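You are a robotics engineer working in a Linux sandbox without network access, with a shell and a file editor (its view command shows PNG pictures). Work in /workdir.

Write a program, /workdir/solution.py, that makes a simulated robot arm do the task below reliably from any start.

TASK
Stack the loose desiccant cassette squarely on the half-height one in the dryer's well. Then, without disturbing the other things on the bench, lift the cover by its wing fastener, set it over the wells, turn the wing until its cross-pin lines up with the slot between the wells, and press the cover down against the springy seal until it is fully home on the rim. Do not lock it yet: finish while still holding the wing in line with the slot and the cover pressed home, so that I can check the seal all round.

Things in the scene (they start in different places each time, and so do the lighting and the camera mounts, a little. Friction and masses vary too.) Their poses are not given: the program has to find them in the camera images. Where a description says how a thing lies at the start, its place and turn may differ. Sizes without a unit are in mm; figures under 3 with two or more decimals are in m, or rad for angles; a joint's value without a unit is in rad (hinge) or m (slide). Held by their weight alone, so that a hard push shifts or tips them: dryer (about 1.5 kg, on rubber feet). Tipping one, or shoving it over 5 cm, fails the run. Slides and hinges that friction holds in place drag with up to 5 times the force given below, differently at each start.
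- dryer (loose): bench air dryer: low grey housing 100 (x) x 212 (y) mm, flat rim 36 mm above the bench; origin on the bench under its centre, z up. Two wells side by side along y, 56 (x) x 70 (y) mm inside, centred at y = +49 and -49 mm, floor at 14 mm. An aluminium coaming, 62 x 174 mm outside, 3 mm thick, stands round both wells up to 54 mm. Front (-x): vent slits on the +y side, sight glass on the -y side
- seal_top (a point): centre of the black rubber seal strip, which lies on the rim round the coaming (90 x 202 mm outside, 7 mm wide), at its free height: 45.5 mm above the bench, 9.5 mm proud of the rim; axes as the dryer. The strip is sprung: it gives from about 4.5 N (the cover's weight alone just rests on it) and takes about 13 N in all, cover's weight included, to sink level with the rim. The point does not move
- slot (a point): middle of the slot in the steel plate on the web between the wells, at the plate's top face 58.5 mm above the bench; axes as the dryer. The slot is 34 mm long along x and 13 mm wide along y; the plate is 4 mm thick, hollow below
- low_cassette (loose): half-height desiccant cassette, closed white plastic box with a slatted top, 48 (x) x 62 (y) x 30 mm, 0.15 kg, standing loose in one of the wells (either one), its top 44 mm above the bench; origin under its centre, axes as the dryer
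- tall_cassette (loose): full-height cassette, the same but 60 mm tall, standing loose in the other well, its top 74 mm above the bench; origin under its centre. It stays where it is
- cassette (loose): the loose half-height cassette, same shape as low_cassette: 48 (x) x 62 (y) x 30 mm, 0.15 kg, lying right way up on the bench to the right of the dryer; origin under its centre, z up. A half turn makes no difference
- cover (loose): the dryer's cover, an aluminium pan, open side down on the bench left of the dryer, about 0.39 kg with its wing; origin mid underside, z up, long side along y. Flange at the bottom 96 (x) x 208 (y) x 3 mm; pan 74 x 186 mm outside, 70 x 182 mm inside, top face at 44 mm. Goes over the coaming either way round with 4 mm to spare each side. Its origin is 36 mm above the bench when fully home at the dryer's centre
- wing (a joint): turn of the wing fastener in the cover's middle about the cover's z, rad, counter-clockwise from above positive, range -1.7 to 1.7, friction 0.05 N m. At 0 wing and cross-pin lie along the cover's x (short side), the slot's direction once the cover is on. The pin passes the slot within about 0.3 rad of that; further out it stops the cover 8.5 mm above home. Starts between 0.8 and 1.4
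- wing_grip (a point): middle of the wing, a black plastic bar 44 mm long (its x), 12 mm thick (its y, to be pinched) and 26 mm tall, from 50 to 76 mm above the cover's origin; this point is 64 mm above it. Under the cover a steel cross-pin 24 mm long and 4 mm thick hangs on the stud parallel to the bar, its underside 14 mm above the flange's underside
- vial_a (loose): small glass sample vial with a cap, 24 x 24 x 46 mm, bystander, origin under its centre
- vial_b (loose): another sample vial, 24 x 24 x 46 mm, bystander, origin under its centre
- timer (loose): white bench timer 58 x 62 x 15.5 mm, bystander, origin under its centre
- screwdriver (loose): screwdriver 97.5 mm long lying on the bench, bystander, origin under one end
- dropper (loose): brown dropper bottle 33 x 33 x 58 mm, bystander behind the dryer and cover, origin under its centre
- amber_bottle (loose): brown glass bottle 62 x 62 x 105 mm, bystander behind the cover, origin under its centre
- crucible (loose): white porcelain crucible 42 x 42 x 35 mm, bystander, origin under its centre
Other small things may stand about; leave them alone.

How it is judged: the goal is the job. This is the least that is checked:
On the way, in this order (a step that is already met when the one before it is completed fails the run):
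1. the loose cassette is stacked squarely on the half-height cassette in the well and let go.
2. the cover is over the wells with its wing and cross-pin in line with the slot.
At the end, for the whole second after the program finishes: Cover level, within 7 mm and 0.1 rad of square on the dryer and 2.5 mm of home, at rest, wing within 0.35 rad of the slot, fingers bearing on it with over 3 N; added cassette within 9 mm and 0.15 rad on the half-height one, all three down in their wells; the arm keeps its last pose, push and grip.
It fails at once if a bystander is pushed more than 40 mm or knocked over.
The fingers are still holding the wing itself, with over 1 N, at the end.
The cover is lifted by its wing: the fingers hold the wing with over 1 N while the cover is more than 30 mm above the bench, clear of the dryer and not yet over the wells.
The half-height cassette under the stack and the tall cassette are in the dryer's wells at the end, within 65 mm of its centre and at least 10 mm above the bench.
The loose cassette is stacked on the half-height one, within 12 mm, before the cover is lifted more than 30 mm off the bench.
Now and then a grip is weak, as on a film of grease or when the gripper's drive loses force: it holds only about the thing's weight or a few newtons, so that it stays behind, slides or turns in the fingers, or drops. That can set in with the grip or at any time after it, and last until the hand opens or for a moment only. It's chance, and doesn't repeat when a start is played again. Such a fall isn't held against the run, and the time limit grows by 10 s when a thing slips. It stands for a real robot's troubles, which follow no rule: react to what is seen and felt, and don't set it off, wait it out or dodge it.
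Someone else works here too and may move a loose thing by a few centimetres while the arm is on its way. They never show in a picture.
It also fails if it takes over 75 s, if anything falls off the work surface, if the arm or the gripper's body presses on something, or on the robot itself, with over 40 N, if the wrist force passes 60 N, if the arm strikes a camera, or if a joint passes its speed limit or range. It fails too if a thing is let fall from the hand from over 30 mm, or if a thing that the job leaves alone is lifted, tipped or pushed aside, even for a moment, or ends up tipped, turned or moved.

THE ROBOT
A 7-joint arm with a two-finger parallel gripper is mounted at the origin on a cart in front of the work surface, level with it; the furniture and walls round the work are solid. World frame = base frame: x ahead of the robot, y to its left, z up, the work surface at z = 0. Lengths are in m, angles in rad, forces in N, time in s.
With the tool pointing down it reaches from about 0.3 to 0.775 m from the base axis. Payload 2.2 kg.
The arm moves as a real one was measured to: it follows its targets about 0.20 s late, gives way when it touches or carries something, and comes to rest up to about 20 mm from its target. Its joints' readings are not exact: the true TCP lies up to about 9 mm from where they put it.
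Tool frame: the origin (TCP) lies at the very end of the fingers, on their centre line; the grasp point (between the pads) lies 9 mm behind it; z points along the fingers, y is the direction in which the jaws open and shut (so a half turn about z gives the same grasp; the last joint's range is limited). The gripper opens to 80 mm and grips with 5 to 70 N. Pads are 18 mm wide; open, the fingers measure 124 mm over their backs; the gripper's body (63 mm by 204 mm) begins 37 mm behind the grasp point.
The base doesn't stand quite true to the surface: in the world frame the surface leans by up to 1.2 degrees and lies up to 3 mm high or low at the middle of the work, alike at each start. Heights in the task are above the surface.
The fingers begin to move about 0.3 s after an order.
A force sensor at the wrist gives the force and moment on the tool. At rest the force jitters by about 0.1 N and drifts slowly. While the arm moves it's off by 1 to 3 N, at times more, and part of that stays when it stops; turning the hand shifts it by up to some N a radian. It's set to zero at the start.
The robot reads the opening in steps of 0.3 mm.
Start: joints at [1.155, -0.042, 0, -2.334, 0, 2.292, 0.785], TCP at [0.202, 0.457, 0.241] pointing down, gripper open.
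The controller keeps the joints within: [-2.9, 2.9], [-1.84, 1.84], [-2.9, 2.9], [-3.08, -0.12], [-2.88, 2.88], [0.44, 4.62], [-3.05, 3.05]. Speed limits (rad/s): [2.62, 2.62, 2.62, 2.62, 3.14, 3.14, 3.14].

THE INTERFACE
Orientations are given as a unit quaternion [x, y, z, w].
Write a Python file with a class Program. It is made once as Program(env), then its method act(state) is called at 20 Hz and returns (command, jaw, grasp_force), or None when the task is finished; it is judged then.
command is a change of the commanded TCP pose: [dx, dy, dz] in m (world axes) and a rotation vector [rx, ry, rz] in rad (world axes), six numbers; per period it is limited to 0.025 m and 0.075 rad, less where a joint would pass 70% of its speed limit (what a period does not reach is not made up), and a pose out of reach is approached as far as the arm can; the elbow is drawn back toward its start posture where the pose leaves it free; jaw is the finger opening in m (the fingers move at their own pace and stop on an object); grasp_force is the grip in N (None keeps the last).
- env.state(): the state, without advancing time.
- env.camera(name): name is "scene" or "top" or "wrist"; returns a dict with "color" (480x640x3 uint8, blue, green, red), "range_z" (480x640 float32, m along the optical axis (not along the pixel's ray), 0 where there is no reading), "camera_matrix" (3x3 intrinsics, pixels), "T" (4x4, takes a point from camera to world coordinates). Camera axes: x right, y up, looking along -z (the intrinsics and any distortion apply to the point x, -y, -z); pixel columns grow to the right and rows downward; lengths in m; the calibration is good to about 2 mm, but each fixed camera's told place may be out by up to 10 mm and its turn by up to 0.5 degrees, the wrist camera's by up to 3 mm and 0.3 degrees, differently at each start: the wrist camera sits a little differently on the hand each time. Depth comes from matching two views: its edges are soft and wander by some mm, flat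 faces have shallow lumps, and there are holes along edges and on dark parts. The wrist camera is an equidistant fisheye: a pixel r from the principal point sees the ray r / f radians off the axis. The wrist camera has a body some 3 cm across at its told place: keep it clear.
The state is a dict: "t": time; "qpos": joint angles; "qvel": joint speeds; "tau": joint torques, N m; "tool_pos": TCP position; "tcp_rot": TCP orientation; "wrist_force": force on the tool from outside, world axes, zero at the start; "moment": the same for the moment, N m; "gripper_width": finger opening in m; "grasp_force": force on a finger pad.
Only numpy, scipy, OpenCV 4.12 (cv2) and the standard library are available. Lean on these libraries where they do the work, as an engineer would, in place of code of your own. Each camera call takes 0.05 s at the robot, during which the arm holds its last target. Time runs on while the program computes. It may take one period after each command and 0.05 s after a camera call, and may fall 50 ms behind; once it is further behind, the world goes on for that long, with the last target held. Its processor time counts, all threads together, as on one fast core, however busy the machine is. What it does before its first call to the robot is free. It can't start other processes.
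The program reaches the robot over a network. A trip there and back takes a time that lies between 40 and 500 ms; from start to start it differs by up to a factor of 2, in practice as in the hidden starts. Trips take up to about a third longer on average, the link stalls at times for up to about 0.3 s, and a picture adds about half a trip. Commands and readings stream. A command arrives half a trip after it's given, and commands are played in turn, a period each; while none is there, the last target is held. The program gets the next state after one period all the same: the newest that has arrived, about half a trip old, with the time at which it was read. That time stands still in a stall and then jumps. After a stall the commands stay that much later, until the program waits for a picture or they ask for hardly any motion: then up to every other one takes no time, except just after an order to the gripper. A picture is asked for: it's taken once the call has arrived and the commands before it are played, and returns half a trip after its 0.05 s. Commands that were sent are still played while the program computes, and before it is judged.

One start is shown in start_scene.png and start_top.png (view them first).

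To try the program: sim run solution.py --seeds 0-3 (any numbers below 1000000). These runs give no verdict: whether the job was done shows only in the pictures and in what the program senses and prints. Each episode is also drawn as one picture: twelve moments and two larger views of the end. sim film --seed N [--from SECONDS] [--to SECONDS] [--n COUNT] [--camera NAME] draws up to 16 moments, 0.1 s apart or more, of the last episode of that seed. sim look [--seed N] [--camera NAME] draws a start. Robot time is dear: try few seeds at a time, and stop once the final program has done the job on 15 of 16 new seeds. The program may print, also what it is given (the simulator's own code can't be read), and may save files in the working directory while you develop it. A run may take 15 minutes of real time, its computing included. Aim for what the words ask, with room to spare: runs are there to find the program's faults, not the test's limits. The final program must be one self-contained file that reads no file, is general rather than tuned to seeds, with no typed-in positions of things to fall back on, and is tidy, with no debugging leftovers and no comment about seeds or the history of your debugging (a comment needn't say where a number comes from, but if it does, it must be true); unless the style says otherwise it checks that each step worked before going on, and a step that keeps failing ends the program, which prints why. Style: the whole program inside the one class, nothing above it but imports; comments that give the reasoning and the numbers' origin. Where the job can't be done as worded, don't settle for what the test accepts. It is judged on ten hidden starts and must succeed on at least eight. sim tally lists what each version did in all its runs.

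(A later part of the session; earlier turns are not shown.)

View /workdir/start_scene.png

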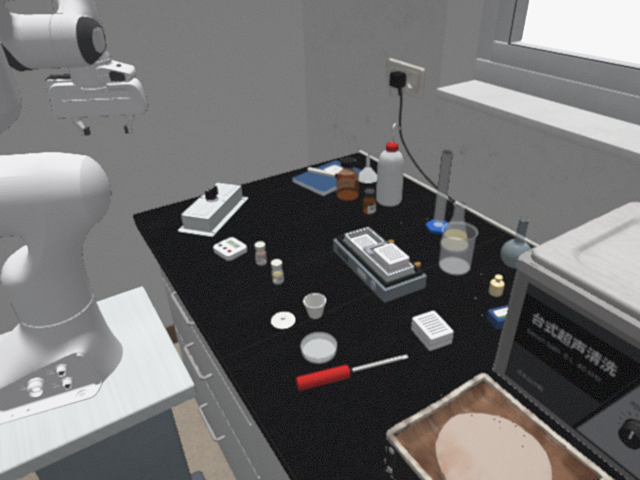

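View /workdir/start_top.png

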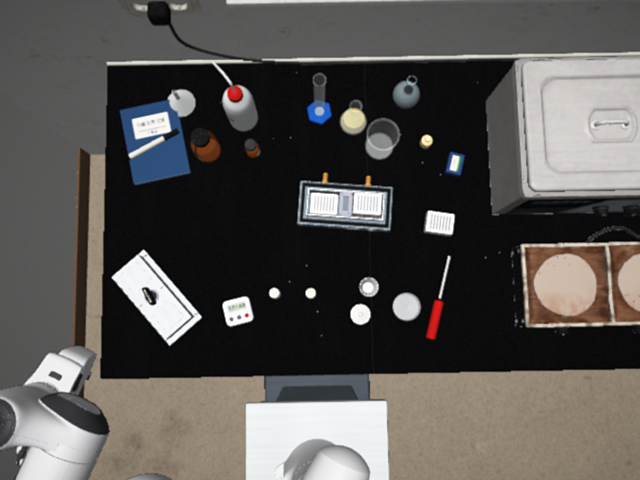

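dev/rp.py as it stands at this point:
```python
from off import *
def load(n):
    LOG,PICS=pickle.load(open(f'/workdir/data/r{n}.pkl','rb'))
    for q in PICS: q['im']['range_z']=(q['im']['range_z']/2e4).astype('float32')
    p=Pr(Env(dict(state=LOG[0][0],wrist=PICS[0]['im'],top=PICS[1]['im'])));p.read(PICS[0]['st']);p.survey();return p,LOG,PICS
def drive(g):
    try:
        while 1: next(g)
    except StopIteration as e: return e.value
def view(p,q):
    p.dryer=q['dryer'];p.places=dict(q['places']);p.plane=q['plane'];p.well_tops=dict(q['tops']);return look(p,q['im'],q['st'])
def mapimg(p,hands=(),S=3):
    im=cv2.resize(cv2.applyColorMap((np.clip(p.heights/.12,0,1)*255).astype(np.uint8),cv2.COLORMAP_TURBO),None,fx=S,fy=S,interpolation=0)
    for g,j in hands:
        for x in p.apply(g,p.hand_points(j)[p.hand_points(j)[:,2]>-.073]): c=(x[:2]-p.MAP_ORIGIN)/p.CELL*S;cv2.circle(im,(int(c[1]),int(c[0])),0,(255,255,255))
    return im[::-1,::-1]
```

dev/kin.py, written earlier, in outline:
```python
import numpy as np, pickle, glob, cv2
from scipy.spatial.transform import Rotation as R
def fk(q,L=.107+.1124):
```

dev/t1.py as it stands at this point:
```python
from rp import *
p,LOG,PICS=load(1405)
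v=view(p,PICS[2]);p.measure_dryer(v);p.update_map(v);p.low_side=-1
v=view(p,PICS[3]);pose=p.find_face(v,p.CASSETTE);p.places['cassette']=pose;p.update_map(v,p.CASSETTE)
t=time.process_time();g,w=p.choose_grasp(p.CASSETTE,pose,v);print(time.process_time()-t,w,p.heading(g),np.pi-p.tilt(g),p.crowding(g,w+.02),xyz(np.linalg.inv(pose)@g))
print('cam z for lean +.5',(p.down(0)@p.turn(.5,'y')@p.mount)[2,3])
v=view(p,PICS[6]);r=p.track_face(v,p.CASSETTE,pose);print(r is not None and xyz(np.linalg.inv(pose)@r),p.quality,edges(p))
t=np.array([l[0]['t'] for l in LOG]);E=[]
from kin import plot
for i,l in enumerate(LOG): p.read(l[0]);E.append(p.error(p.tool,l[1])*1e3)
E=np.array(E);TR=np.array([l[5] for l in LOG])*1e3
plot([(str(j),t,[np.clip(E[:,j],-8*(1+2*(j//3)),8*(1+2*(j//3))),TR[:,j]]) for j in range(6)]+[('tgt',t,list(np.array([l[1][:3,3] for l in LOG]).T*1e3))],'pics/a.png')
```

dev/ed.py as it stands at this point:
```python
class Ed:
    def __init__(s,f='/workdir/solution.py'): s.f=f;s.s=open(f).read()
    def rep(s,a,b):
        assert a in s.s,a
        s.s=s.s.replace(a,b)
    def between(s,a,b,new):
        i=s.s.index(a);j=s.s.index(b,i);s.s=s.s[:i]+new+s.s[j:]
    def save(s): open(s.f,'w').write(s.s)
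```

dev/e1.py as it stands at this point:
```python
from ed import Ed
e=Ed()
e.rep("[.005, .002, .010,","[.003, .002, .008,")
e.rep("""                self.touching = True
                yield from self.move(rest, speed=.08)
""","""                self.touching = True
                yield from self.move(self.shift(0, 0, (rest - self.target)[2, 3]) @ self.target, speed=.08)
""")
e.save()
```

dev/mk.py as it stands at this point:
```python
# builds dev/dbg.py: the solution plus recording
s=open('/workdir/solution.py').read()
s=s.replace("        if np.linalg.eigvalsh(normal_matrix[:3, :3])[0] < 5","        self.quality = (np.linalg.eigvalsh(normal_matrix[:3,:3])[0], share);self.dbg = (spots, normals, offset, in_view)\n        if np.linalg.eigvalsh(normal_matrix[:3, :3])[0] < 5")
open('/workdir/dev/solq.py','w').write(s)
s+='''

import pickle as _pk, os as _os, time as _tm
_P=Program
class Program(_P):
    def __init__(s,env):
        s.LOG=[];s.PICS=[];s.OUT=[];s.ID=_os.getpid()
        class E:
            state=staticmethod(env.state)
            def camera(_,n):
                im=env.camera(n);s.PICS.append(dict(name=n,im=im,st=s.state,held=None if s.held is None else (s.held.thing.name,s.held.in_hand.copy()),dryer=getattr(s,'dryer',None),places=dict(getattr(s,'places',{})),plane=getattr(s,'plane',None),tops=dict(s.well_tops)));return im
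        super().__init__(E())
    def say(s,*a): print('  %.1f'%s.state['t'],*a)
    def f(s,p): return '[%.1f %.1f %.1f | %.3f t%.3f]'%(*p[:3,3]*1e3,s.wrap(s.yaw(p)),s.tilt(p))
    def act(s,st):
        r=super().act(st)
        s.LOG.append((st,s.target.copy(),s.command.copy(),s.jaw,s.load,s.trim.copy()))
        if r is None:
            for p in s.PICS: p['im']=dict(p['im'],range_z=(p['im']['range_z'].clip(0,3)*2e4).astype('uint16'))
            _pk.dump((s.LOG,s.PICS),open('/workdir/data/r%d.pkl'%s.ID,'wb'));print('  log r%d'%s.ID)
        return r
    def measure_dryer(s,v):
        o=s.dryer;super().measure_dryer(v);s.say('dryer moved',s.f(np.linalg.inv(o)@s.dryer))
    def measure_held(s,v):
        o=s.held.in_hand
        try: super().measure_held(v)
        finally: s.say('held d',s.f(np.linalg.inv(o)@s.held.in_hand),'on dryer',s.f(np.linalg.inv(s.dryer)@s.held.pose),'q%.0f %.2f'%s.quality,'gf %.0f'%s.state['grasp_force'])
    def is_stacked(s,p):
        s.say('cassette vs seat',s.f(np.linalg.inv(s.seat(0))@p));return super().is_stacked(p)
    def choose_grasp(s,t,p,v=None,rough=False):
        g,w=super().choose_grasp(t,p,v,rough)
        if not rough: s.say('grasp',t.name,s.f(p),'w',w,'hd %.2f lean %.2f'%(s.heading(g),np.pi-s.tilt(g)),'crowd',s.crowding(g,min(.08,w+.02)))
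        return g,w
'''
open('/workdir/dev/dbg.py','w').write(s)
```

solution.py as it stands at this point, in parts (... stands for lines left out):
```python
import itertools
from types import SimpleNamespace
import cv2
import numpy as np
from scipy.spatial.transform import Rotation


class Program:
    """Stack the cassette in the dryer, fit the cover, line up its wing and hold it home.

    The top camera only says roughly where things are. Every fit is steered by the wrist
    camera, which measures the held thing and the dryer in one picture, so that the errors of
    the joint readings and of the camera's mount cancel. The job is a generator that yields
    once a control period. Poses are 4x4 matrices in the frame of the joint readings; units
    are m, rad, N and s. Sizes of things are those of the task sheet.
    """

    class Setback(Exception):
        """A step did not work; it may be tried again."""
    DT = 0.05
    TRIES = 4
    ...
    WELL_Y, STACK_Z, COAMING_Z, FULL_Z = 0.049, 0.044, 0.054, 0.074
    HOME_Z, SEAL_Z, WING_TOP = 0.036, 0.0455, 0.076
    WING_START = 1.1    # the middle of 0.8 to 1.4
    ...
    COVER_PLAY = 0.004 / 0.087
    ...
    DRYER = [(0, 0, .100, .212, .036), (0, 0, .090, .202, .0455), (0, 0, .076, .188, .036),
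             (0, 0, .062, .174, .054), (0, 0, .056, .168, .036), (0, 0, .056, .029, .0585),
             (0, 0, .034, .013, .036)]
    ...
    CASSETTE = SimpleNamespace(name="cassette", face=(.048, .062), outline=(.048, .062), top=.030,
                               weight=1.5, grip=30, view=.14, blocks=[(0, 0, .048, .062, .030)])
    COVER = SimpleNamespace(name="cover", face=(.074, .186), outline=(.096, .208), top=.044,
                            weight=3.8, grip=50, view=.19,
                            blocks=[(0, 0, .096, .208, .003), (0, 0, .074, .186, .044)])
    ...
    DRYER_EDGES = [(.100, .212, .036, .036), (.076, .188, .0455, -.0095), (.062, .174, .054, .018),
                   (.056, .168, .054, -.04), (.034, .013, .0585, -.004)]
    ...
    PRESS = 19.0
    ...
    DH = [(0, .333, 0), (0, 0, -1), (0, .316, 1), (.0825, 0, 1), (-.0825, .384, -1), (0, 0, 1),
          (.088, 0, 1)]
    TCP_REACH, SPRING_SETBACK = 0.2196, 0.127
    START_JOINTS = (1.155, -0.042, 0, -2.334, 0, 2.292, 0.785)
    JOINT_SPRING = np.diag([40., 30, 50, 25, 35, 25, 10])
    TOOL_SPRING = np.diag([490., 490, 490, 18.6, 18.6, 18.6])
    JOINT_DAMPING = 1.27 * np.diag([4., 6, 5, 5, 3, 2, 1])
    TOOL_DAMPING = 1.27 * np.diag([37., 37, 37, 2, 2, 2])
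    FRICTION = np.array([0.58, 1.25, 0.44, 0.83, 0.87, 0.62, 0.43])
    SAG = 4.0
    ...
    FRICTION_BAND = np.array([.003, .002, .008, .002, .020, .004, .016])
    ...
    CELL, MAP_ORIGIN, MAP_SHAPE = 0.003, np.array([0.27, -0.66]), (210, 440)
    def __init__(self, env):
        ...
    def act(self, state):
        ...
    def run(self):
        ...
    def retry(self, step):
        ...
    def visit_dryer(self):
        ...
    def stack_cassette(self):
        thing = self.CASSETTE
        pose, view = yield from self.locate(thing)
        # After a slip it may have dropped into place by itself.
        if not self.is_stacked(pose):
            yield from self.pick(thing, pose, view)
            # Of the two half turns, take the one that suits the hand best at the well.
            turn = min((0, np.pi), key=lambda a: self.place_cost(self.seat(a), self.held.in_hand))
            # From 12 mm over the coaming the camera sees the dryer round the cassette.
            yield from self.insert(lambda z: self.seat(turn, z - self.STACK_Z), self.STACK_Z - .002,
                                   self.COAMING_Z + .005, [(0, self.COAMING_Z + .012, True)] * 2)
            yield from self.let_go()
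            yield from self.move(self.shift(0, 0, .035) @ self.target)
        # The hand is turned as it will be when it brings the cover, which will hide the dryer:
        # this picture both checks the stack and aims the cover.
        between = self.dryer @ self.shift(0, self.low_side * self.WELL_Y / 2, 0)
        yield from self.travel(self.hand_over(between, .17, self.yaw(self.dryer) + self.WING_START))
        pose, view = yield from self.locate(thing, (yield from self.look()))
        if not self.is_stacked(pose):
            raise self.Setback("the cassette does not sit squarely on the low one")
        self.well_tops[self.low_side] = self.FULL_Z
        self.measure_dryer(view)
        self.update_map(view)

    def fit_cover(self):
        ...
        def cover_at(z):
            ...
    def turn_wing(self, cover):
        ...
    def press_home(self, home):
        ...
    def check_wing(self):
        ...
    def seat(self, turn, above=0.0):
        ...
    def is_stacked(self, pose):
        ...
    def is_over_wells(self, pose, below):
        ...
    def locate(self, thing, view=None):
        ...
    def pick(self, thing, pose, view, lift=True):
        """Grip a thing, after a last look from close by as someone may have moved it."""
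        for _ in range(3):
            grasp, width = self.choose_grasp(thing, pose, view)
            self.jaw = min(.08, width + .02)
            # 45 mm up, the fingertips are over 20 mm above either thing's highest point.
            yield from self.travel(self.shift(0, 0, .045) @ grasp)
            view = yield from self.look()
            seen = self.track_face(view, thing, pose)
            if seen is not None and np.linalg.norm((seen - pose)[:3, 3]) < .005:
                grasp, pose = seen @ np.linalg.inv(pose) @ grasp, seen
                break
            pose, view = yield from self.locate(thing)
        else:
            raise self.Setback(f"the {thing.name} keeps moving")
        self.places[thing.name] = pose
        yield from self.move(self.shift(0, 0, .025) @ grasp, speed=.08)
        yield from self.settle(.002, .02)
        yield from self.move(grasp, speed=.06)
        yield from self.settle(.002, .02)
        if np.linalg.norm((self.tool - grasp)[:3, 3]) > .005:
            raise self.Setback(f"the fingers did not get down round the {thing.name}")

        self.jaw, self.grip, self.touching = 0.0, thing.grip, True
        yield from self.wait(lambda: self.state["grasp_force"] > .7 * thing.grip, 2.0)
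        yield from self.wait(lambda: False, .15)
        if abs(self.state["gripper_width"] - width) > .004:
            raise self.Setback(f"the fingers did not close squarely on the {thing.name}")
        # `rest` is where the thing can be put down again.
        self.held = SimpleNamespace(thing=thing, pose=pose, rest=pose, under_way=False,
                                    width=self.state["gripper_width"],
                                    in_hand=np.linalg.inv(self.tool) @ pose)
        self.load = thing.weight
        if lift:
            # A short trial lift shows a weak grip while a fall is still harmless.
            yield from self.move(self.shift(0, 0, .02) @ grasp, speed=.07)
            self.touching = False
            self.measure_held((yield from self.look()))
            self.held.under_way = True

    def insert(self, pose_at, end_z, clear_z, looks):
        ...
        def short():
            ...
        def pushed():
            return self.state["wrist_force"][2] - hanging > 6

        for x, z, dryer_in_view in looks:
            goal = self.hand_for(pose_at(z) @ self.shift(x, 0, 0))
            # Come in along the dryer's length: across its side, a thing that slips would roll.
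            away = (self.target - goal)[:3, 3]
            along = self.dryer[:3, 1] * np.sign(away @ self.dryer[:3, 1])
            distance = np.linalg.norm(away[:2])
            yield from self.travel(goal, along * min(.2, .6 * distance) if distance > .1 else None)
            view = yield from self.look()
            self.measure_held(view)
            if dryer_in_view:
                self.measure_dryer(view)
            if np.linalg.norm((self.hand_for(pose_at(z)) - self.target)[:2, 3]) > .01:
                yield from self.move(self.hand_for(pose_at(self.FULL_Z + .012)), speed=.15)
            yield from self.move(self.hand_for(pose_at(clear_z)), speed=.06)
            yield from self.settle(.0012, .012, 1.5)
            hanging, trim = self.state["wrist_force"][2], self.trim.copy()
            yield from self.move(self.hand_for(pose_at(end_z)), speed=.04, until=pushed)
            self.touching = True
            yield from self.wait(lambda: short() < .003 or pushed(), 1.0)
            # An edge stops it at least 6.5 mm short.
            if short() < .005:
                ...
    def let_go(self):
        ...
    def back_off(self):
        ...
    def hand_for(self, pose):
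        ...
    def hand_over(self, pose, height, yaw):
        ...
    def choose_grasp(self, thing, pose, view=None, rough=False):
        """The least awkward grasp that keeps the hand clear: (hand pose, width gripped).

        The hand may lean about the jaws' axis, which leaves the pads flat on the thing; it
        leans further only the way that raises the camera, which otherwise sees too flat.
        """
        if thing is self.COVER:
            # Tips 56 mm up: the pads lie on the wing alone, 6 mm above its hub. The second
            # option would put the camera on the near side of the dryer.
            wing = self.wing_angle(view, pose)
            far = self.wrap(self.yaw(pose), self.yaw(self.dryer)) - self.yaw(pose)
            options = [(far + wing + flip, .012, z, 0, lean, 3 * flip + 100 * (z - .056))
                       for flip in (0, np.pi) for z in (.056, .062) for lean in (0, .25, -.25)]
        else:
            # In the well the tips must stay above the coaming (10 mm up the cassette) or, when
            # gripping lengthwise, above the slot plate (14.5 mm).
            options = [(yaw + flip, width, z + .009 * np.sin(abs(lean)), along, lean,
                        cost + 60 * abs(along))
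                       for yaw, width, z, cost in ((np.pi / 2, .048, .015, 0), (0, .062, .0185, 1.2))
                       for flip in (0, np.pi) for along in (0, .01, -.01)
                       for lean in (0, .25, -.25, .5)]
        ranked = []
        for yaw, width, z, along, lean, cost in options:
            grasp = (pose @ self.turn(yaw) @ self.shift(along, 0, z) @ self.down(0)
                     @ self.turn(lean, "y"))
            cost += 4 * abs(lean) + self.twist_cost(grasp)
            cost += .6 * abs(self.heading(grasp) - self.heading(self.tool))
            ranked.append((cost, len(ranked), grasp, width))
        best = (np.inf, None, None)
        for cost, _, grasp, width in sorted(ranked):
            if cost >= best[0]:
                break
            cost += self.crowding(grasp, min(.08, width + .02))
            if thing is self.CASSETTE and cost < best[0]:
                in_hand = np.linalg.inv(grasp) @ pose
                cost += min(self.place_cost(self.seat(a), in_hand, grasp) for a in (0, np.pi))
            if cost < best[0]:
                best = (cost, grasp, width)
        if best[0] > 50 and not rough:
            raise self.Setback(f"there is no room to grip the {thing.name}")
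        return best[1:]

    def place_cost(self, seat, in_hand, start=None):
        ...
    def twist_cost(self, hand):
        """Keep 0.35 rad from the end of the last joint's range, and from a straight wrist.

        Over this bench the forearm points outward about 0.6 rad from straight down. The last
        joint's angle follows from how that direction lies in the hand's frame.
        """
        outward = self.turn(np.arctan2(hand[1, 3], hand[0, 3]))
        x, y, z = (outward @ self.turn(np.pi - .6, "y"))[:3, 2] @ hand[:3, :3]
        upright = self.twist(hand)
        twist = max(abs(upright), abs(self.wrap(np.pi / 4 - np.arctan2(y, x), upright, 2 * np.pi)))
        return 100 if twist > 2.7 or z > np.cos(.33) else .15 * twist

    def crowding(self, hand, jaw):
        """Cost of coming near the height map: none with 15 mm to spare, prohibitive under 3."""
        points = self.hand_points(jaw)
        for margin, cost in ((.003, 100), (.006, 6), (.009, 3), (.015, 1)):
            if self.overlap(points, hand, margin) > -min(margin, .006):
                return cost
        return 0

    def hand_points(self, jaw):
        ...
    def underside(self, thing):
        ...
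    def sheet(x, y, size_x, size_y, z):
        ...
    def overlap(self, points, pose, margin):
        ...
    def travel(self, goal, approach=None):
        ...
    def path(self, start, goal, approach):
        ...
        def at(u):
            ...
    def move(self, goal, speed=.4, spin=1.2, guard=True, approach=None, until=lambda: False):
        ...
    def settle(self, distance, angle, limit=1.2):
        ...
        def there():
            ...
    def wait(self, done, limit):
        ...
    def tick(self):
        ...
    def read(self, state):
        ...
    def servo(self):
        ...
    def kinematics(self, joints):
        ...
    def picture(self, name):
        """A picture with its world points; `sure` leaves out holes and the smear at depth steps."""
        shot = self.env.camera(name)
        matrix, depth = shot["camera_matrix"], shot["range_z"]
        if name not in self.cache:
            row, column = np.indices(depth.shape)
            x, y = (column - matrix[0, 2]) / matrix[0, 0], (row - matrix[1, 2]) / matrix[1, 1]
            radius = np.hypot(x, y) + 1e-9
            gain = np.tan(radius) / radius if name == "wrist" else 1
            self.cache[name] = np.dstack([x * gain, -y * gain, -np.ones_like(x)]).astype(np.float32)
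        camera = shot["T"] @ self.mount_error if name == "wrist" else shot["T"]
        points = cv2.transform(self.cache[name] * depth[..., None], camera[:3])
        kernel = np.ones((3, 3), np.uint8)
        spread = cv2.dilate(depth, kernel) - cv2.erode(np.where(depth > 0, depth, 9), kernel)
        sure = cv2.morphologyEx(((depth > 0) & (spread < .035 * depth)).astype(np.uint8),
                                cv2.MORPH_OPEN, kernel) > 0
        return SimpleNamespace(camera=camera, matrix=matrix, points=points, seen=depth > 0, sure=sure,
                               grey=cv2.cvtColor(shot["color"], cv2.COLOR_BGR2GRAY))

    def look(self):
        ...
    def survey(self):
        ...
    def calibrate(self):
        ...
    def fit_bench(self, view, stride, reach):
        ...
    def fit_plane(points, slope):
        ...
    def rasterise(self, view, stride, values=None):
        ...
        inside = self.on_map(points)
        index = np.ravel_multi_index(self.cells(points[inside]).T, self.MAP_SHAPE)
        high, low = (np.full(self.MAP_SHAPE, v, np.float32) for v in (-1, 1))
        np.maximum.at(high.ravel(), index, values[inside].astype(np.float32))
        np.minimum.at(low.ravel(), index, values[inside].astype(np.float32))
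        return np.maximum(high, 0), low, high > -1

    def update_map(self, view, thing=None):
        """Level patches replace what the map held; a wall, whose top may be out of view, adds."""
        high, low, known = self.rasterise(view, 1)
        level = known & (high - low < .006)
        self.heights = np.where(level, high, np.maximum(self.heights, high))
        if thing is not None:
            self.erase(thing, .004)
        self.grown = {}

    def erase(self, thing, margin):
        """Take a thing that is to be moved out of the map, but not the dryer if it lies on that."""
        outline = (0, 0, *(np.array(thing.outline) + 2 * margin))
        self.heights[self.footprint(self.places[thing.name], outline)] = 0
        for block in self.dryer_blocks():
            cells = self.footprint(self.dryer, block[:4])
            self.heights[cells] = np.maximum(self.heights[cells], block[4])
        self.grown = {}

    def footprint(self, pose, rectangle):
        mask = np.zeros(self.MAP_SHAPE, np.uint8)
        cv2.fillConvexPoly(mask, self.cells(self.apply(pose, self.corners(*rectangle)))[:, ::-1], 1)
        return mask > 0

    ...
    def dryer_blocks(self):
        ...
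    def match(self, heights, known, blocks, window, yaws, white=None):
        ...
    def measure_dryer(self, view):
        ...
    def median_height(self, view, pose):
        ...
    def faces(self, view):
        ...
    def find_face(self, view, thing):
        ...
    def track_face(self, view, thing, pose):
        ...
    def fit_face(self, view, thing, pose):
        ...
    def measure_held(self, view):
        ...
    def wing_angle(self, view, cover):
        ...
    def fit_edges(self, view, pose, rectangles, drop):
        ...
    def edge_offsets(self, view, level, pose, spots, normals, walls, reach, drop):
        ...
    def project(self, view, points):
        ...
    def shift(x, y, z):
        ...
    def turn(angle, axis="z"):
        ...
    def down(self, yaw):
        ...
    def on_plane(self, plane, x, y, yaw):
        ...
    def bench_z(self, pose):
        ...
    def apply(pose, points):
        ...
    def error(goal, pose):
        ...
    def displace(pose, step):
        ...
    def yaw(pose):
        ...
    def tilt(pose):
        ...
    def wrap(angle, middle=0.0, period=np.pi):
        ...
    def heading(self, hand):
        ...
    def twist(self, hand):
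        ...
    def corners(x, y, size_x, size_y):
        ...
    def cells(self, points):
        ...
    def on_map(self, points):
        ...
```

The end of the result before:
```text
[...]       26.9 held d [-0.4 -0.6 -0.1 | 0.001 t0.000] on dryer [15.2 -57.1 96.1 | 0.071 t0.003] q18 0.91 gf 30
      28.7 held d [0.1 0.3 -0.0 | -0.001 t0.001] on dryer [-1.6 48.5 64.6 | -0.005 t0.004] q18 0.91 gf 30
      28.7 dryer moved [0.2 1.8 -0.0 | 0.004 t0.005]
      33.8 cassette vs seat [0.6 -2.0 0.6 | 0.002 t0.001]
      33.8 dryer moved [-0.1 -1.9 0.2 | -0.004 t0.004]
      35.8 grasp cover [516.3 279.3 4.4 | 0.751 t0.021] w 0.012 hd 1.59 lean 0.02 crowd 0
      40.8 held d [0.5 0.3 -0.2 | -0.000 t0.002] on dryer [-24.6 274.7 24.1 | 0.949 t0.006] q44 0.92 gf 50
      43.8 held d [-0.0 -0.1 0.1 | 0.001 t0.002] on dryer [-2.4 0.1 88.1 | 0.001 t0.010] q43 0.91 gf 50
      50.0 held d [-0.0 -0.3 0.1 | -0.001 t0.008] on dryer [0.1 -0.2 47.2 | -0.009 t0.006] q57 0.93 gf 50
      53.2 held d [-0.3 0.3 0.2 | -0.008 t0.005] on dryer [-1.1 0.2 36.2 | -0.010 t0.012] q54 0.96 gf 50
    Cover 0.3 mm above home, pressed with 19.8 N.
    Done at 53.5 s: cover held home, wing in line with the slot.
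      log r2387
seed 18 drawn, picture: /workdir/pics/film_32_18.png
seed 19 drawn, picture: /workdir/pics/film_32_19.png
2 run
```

```bash
cd /workdir; cat > dev/t1.py <<'E'
from rp import *
p,LOG,PICS=load(2386)
v=view(p,PICS[2]);p.measure_dryer(v);p.update_map(v);p.well_tops=PICS[3]['tops'];p.low_side=min(p.well_tops,key=p.well_tops.get)
v=view(p,PICS[3]);pose=p.find_face(v,p.CASSETTE);p.places['cassette']=pose;p.update_map(v,p.CASSETTE)
H=[]
for yw,w,z in ((np.pi/2,.048,.015),(0,.062,.0185)):
  for fl in (0,np.pi):
    g=pose@p.turn(yw+fl)@p.shift(0,0,z)@p.down(0);ih=np.linalg.inv(g)@pose
    print(w,round(p.heading(g),2),p.twist_cost(g),p.crowding(g,min(.08,w+.02)),p.crowding(g,None),[p.place_cost(p.seat(a),ih,g) for a in (0,np.pi)])
  H.append((g,min(.08,w+.02)))
m=mapimg(p,H,5);cv2.imwrite('pics/a.png',np.hstack([m[200:900,1100:2100],cv2.resize(PICS[3]['im']['color'],(933,700))]))
from kin import fk
np.set_printoptions(precision=1,suppress=True,linewidth=200)
for n in (2215,2217,2250,2251,2344,2367,1764,1777):
    p,LOG,PICS=load(n);ref=None;print(n)
    for i,q in enumerate(PICS[2:-1],2):
        if np.allclose(q['dryer'],PICS[i+1]['dryer']): continue
        d=PICS[i+1]['dryer'];ref=d if ref is None else ref;st=q['st'];J=fk(st['qpos'])[2];v=view(p,q)
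        print('  ',(d-ref)[:3,3]*1e3,'tilt',PICS[i+1]['plane'][:2]*1e3,'z %.0f hd %.1f q3 %.2f'%(v.tool[2,3]*1e3,p.heading(v.tool),st['qpos'][2]),'vel',J@st['qvel']*1e3,'tau',st['tau'][[0,2,4]])
E
python3 dev/t1.py
```

View /workdir/pics/a.png

```text
0.048 3.13 100 100 100 [np.float64(0.6291837080716323), np.float64(1.8431382092044335)]
0.048 -0.01 0.05713972043173023 100 100 [np.float64(0.9006604131274951), np.float64(0.5184491009218921)]
0.062 1.56 0.18306982616624223 100 0 [np.float64(0.6650406495376686), np.float64(0.7540850342139338)]
0.062 -1.58 0.29277817499979086 100 0 [np.float64(1.6965628302908717), np.float64(0.554354302056747)]
2215
   [0. 0. 0.] tilt [ -0.1 -22.5] z 182 hd 0.2 q3 -0.46 vel [ 22.5 -52.6  -8.8  -3.8  73.5 -74. ] tau [0.9 0.3 1.3]
   [ 1.3 -0.1  0.6] tilt [ -0.1 -24.8] z 88 hd 1.8 q3 0.09 vel [ -4.   -6.1 -93.   26.9   4.8 -21.5] tau [1.  1.1 0.1]
   [ 0.1 -1.6  0.6] tilt [ -1.1 -25.6] z 184 hd 1.3 q3 -0.03 vel [  14.5  -35.8  127.4   24.3  -35.8 -591.9] tau [1.7 0.3 1.3]
2217
   [0. 0. 0.] tilt [ -4.  -21.9] z 185 hd -0.2 q3 -0.40 vel [ 29.9 -41.7  -8.    1.   13.7 -74.4] tau [ 1.  -0.3  1.3]
   [ 2.  -1.   1.2] tilt [ -1.  -29.7] z 92 hd 1.4 q3 -0.09 vel [  0.6   3.7 -72.3  22.4  -4.8  12.4] tau [ 0.7 -1.   1.1]
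   [ 0.4 -2.1  0.8] tilt [ -2.9 -28.3] z 183 hd 0.9 q3 -0.13 vel [ -21.2   -6.9   41.8  104.6  -52.4 -170.3] tau [1.6 2.  1.2]
2250
   [0. 0. 0.] tilt [ -0.1 -21.8] z 179 hd -0.2 q3 -0.41 vel [ 20.1 -48.3 -15.  -21.2  94.4 -79.4] tau [1.1 0.7 1.2]
   [-0.6 -0.4 -0.5] tilt [ -1.  -25.9] z 93 hd 1.4 q3 0.02 vel [ -3.    0.3 -12.7   1.3 -10.3  -0.3] tau [0.2 0.9 0.1]
   [-0.8 -1.8  0.2] tilt [ -1.1 -26.6] z 184 hd 1.0 q3 -0.02 vel [   6.    22.5   72.5   16.   -30.9 -288.2] tau [ 0.6 -0.5  1.3]
2251
   [0. 0. 0.] tilt [  2.5 -27. ] z 180 hd -0.1 q3 -0.39 vel [ 24.1 -25.8 -14.6  10.   11.6 -38.7] tau [ 1.1 -1.2  1.2]
   [-0.3  0.3 -0.5] tilt [  4.1 -23.2] z 97 hd 1.5 q3 0.02 vel [ 8.2 59.2 -1.4  0.6  2.4  2.5] tau [-0.8  0.4 -0.1]
   [ 0.2 -1.   0.3] tilt [  4.9 -26.2] z 185 hd 1.0 q3 -0.02 vel [   2.3   19.2   63.9   12.8  -19.  -248.2] tau [ 0.4 -0.7  1.4]
2344
   [0. 0. 0.] tilt [ -2.9 -27.3] z 187 hd -0.1 q3 -0.51 vel [ 17.6 -51.2 -15.2 -18.6  19.  -73.9] tau [0.6 2.2 1.2]
   [ 1.1  1.3 -0.5] tilt [ -0.8 -25.7] z 103 hd -0.1 q3 0.07 vel [ -6.   42.8   1.3 -21.8  -5.7 -17.3] tau [-0.9 -1.1 -0.6]
   [ 0.2 -1.5  0.2] tilt [ -1.  -31.2] z 183 hd 1.0 q3 0.21 vel [  4.3  22.5  14.  -35.2  27.5 203.8] tau [ 1.   0.4 -0.3]
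2367
   [0. 0. 0.] tilt [  0.9 -26.7] z 183 hd -0.1 q3 -0.40 vel [ 33.6 -60.  -17.1 -16.4  10.6 -80.9] tau [0.9 2.  1.2]
   [ 1.4  1.2 -0.1] tilt [  5.7 -24.6] z 88 hd 1.5 q3 0.09 vel [  7.9   1.8 -73.7  25.5   1.7  -4. ] tau [1.3 1.  0. ]
   [ 1.  -0.5  0.6] tilt [  4.5 -27.4] z 183 hd 1.1 q3 -0.03 vel [  -2.8   -3.8   62.5   23.7  -26.4 -238.3] tau [1.6 0.4 1.3]
1764
   [0. 0. 0.] tilt [ -2.7 -24.5] z 178 hd -0.1 q3 -0.40 vel [ 35.4 -48.   -6.2   1.5  26.7 -80.9] tau [ 1.2 -0.6  1.3]
   [ 0.5 -1.2 -0.3] tilt [  2.4 -30.7] z 93 hd 1.5 q3 0.21 vel [  7.6  19.4  -5.3  -5.7   4.1 116.2] tau [1.1 3.  0.1]
   [1.  0.7 0.2] tilt [ -0.5 -27.4] z 156 hd 0.8 q3 -0.21 vel [ -1.7 -80.3   0.2  -1.8 -14.4 -85.4] tau [2.1 1.1 1. ]
1777
   [0. 0. 0.] tilt [ -0.1 -27.4] z 186 hd 0.2 q3 -0.43 vel [ 25.8 -57.9 -16.8 -27.1  95.3 -80. ] tau [1.1 0.3 1.2]
   [2.6 0.9 0.4] tilt [  6.4 -25.3] z 88 hd 1.7 q3 0.19 vel [ -0.7  -6.6 -79.2   7.8  -5.3 -10.5] tau [ 1.6  2.6 -0.4]
   [1.2 0.5 0.2] tilt [  3.4 -27.1] z 157 hd 1.1 q3 -0.15 vel [ -2.1 -54.1  -0.9  -2.4  -3.3  62.1] tau [1.8 1.4 1. ]
```

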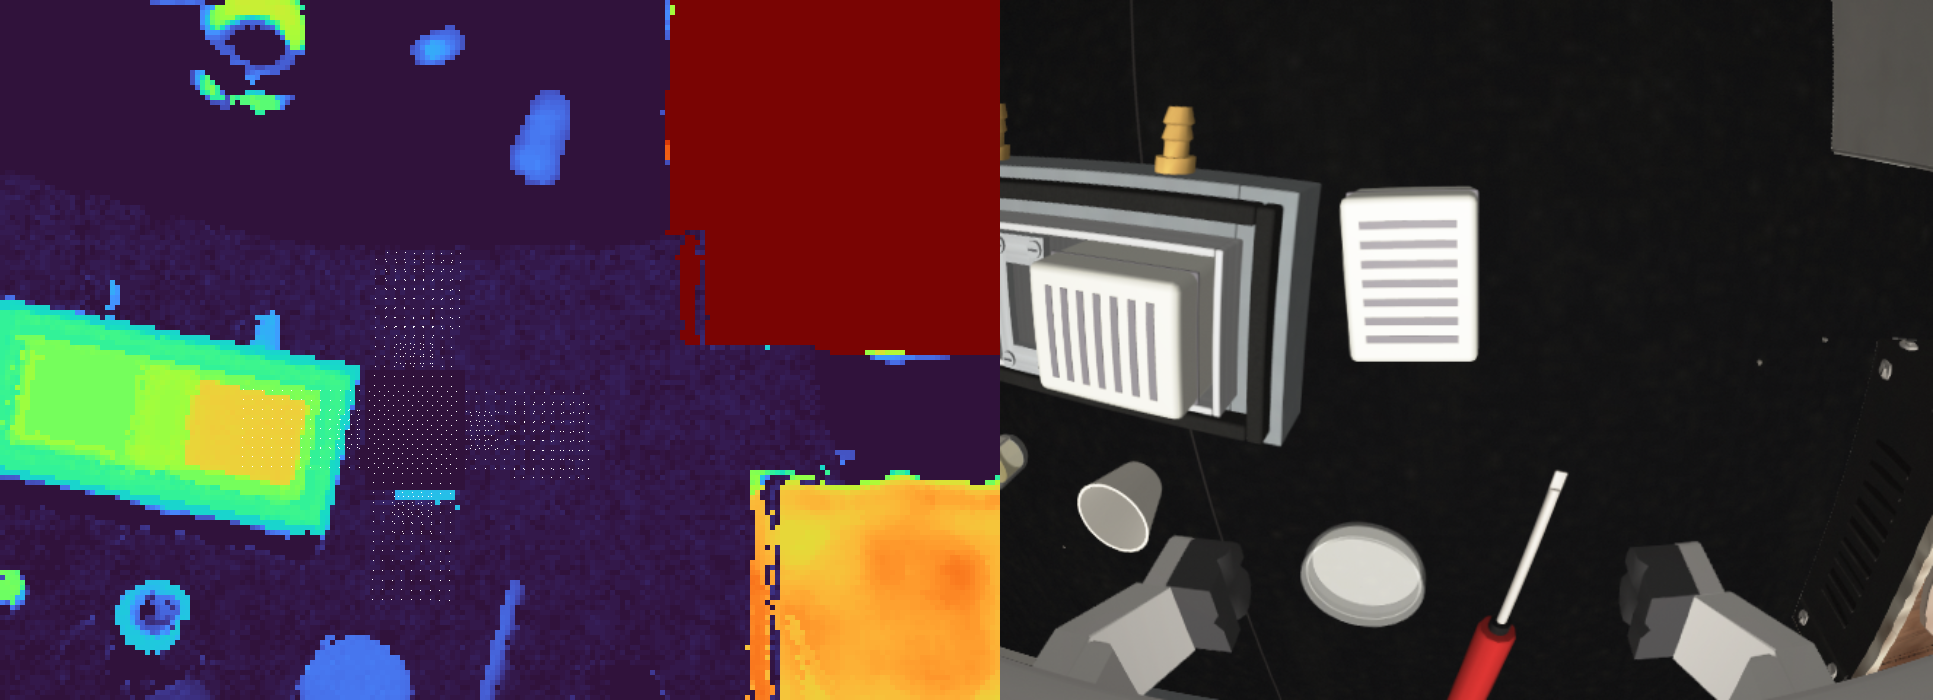

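```bash
cd /workdir; cat > dev/e1.py <<'E'
from ed import Ed
e=Ed()
e.between("    def update_map","        high, low, known","""    def update_map(self, view, thing=None):
        \"\"\"Bring the height map up to date, leaving out the thing that is to be picked up.

        What the camera sees straight through has been moved away. Level patches replace what
        the map held; a wall, whose top may be out of view, only adds to it.
        \"\"\"
        cells = np.argwhere(self.heights > .01)
        spots = self.MAP_ORIGIN + (cells + .5) * self.CELL
        tops = np.column_stack([spots, spots @ self.plane[:2] + self.plane[2]
                                + self.heights[tuple(cells.T)] - .004])
        column, row = np.round(self.project(view, tops)).astype(int).T
        nearest = cv2.erode(np.where(view.seen, view.depth, 9), np.ones((7, 7), np.uint8))
        inside = (column >= 0) & (column < nearest.shape[1]) & (row >= 0) & (row < nearest.shape[0])
        beyond = nearest[row[inside], column[inside]]
        gone = (beyond < 9) & (beyond > .01 - self.apply(np.linalg.inv(view.camera), tops[inside])[:, 2])
        self.heights[tuple(cells[inside][gone].T)] = 0

""")
e.rep("points=points, seen=depth > 0, sure=sure,\n                               grey=","points=points, depth=depth,\n                               seen=depth > 0, sure=sure,\n                               grey=")
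e.between("            if seen is not None and np.linalg.norm((seen - pose)","        yield from self.move(self.shift(0, 0, .025) @ grasp","""            if seen is None or np.linalg.norm((seen - pose)[:3, 3]) > .005:
                pose, view = yield from self.locate(thing)
                continue
            grasp, pose = seen @ np.linalg.inv(pose) @ grasp, seen
            # This view shows the ground under both fingers, which the first may not have.
            self.places[thing.name] = pose
            self.update_map(view, thing)
            if self.crowding(grasp, self.jaw) < self.BARRED:
                break
        else:
            raise self.Setback(f"no safe way down to the {thing.name} was found")
""")
e.rep("    TRIES = 4\n","    TRIES = 4\n    BARRED = 100    # planning cost of a pose that must not be used\n")
e.rep("best[0] > 50 and","best[0] >= self.BARRED and");e.rep("return 100 if twist","return self.BARRED if twist");e.rep("((.003, 100),","((.003, self.BARRED),")
e.rep("""        # The hand is turned as it will be when it brings the cover, which will hide the dryer:
        # this picture both checks the stack and aims the cover.
        between = self.dryer @ self.shift(0, self.low_side * self.WELL_Y / 2, 0)
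        yield from self.travel(self.hand_over(between, .17, self.yaw(self.dryer) + self.WING_START))
""","""        # This picture checks the stack and also aims the cover, which will hide the dryer. The
        # joint readings' error changes with the pose, so the hand is held much as it will be then.
        yield from self.travel(self.hand_over(self.seat(0), .14, self.yaw(self.dryer) + self.WING_START))
""")
e.rep("self.STACK_Z - .002,\n","self.STACK_Z - .001,\n");e.rep("short() < .003 or pushed()","short() < .002 or pushed()");e.rep("if short() < .005:","if short() < .004:")
e.rep("""camera, which measures the held thing and the dryer in one picture, so that the errors of
    the joint readings and of the camera's mount cancel. The job""","""camera, which measures both the held thing and the dryer from close by, so that the errors
    of the joint readings and of the camera's mount all but cancel. The job""")
e.save()
E
python3 dev/e1.py; python3 dev/mk.py; sed -i '/^from kin import fk/,$d' dev/t1.py; python3 dev/t1.py;  sim run dev/dbg.py --seeds 18,20-26 | cut -c1-170 | grep -v -e "held d" -e "dryer moved" -e drawn
```

```text
0.048 3.13 100 100 100 [np.float64(0.6291837080716323), np.float64(1.8431382092044335)]
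0.048 -0.01 0.05713972043173023 100 100 [np.float64(0.9006604131274951), np.float64(0.5184491009218921)]
0.062 1.56 0.18306982616624223 0 0 [np.float64(0.6650406495376686), np.float64(0.7540850342139338)]
0.062 -1.58 0.29277817499979086 0 0 [np.float64(1.6965628302908717), np.float64(0.554354302056747)]
seed 18: ran (42.64 s, 1.12 s of it while the program computed)
  peaks (forces smoothed over 0.04 s; joint_speed as a share of its limit): {'wrist_N': 21.39, 'joint_speed': 0.38}; upsets: ['cassette was moved 35 mm at 5.2 s']
  printed:
      6.0 cassette vs seat [20.4 -197.2 -45.1 | -1.379 t0.005]
      6.0 grasp cassette [522.0 -249.0 13.1 | 1.570 t0.020] w 0.062 hd -1.57 lean 0.02 crowd 0
      21.2 cassette vs seat [0.2 -1.7 0.5 | -0.003 t0.002]
      23.4 grasp cover [549.8 252.8 5.8 | 0.943 t0.026] w 0.012 hd 2.08 lean 0.03 crowd 0
    Cover 0.2 mm above home, pressed with 19.6 N.
    Done at 41.2 s: cover held home, wing in line with the slot.
      log r2478
seed 20: ran (46.35 s, 1.13 s of it while the program computed)
  peaks (forces smoothed over 0.04 s; joint_speed as a share of its limit): {'wrist_N': 21.16, 'joint_speed': 0.52}; upsets: ['cassette was moved 26 mm at 6.2 s']
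  printed:
      7.2 cassette vs seat [-175.0 -318.4 -45.3 | 1.010 t0.006]
      7.2 grasp cassette [343.0 -370.9 15.3 | 1.040 t0.028] w 0.062 hd 1.04 lean 0.28 crowd 0
      22.5 cassette vs seat [-0.5 0.1 0.4 | 0.008 t0.008]
      24.9 grasp cover [532.2 156.1 6.2 | -0.300 t0.025] w 0.012 hd 0.87 lean 0.03 crowd 0
    Cover 0.4 mm above home, pressed with 21.1 N.
    Done at 44.8 s: cover held home, wing in line with the slot.
      log r2479
seed 21: ran (42.5 s, 1.1 s of it while the program computed)
  peaks (forces smoothed over 0.04 s; joint_speed as a share of its limit): {'wrist_N': 20.75, 'joint_speed': 0.36}
  printed:
      6.0 cassette vs seat [-73.3 -316.3 -46.1 | -0.073 t0.003]
      6.0 grasp cassette [469.6 -321.4 14.3 | -0.260 t0.026] w 0.062 hd -0.26 lean 0.03 crowd 0
      19.4 cassette vs seat [0.6 -2.3 0.5 | -0.002 t0.005]
      21.7 grasp cover [499.0 298.1 4.4 | -0.023 t0.024] w 0.012 hd 1.19 lean 0.02 crowd 0
    Cover 0.4 mm above home, pressed with 19.8 N.
    Done at 41.0 s: cover held home, wing in line with the slot.
      log r2480
seed 22: ran (45.18 s, 1.12 s of it while the program computed)
  peaks (forces smoothed over 0.04 s; joint_speed as a share of its limit): {'wrist_N': 19.79, 'joint_speed': 0.5}
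  printed:
      7.5 cassette vs seat [-152.8 -352.3 -45.7 | -1.495 t0.008]
      7.5 grasp cassette [523.5 -313.2 14.8 | -1.397 t0.025] w 0.048 hd 0.18 lean 0.24 crowd 0
      22.1 cassette vs seat [0.9 -1.0 0.6 | 0.000 t0.003]
      25.0 grasp cover [532.9 212.4 6.1 | -1.430 t0.022] w 0.012 hd -0.51 lean 0.02 crowd 0
    Cover 0.3 mm above home, pressed with 19.0 N.
    Done at 43.7 s: cover held home, wing in line with the slot.
      log r2482
seed 23: ran (31.09 s, 1.05 s of it while the program computed)
  peaks (forces smoothed over 0.04 s; joint_speed as a share of its limit): {'wrist_N': 4.56, 'joint_speed': 0.37}; upsets: ['cassette was moved 27 mm at 3.5 s']
  printed:
      5.8 cassette vs seat [-46.9 -110.4 -45.6 | -1.366 t0.006]
      5.8 grasp cassette [500.9 -258.6 12.9 | -1.540 t0.021] w 0.062 hd -1.54 lean 0.02 crowd 0
      21.5 cassette vs seat [-0.1 -1.9 0.5 | 0.009 t0.006]
    23.8 s, fit_cover: there is no room to grip the cover
    25.5 s, fit_cover: there is no room to grip the cover
    27.1 s, fit_cover: there is no room to grip the cover
    28.8 s, fit_cover: there is no room to grip the cover
    Stopped at 29.6 s: fit_cover failed 4 times, last because there is no room to grip the cover
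      log r2510
seed 24: ran (48.52 s, 1.11 s of it while the program computed)
  peaks (forces smoothed over 0.04 s; joint_speed as a share of its limit): {'wrist_N': 21.32, 'joint_speed': 0.41}; upsets: ['cassette was moved 35 mm at 5.9 s']
  printed:
      6.7 cassette vs seat [-221.3 -292.0 -44.3 | 1.358 t0.006]
      6.7 grasp cassette [411.2 -355.7 14.7 | 1.379 t0.017] w 0.062 hd 1.38 lean 0.02 crowd 1
      24.4 cassette vs seat [0.5 -1.3 0.8 | 0.007 t0.005]
      27.1 grasp cover [535.3 263.5 4.5 | 1.007 t0.024] w 0.012 hd 2.11 lean 0.02 crowd 0
    Cover 0.5 mm above home, pressed with 19.8 N.
    Done at 46.9 s: cover held home, wing in line with the slot.
      log r2513
seed 25: ran (39.83 s, 1.09 s of it while the program computed)
  peaks (forces smoothed over 0.04 s; joint_speed as a share of its limit): {'wrist_N': 20.71, 'joint_speed': 0.38}
  printed:
      5.5 cassette vs seat [-5.8 -140.2 -45.1 | 1.392 t0.002]
      5.5 grasp cassette [469.6 -267.2 14.2 | 1.348 t0.021] w 0.048 hd -0.22 lean 0.02 crowd 0
      19.4 cassette vs seat [-0.3 -2.9 0.6 | -0.011 t0.004]
      21.4 grasp cover [523.5 169.6 7.8 | -0.541 t0.021] w 0.012 hd 0.35 lean 0.02 crowd 0
    Cover 0.3 mm above home, pressed with 19.0 N.
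    Done at 38.4 s: cover held home, wing in line with the slot.
      log r2521
seed 26: ran (45.98 s, 1.07 s of it while the program computed)
  peaks (forces smoothed over 0.04 s; joint_speed as a share of its limit): {'wrist_N': 20.29, 'joint_speed': 0.46}
  printed:
      6.9 cassette vs seat [-6.9 -290.2 -44.2 | -0.080 t0.012]
      6.9 grasp cassette [604.5 -260.5 14.3 | 0.042 t0.032] w 0.048 hd 1.61 lean 0.03 crowd 0
      21.1 cassette vs seat [-0.3 -2.1 0.5 | 0.001 t0.006]
      23.3 grasp cover [492.3 232.9 6.0 | 0.953 t0.026] w 0.012 hd 2.29 lean 0.03 crowd 0
    Cover 0.4 mm above home, pressed with 19.3 N.
    Done at 44.4 s: cover held home, wing in line with the slot.
      log r2524
8 run
```

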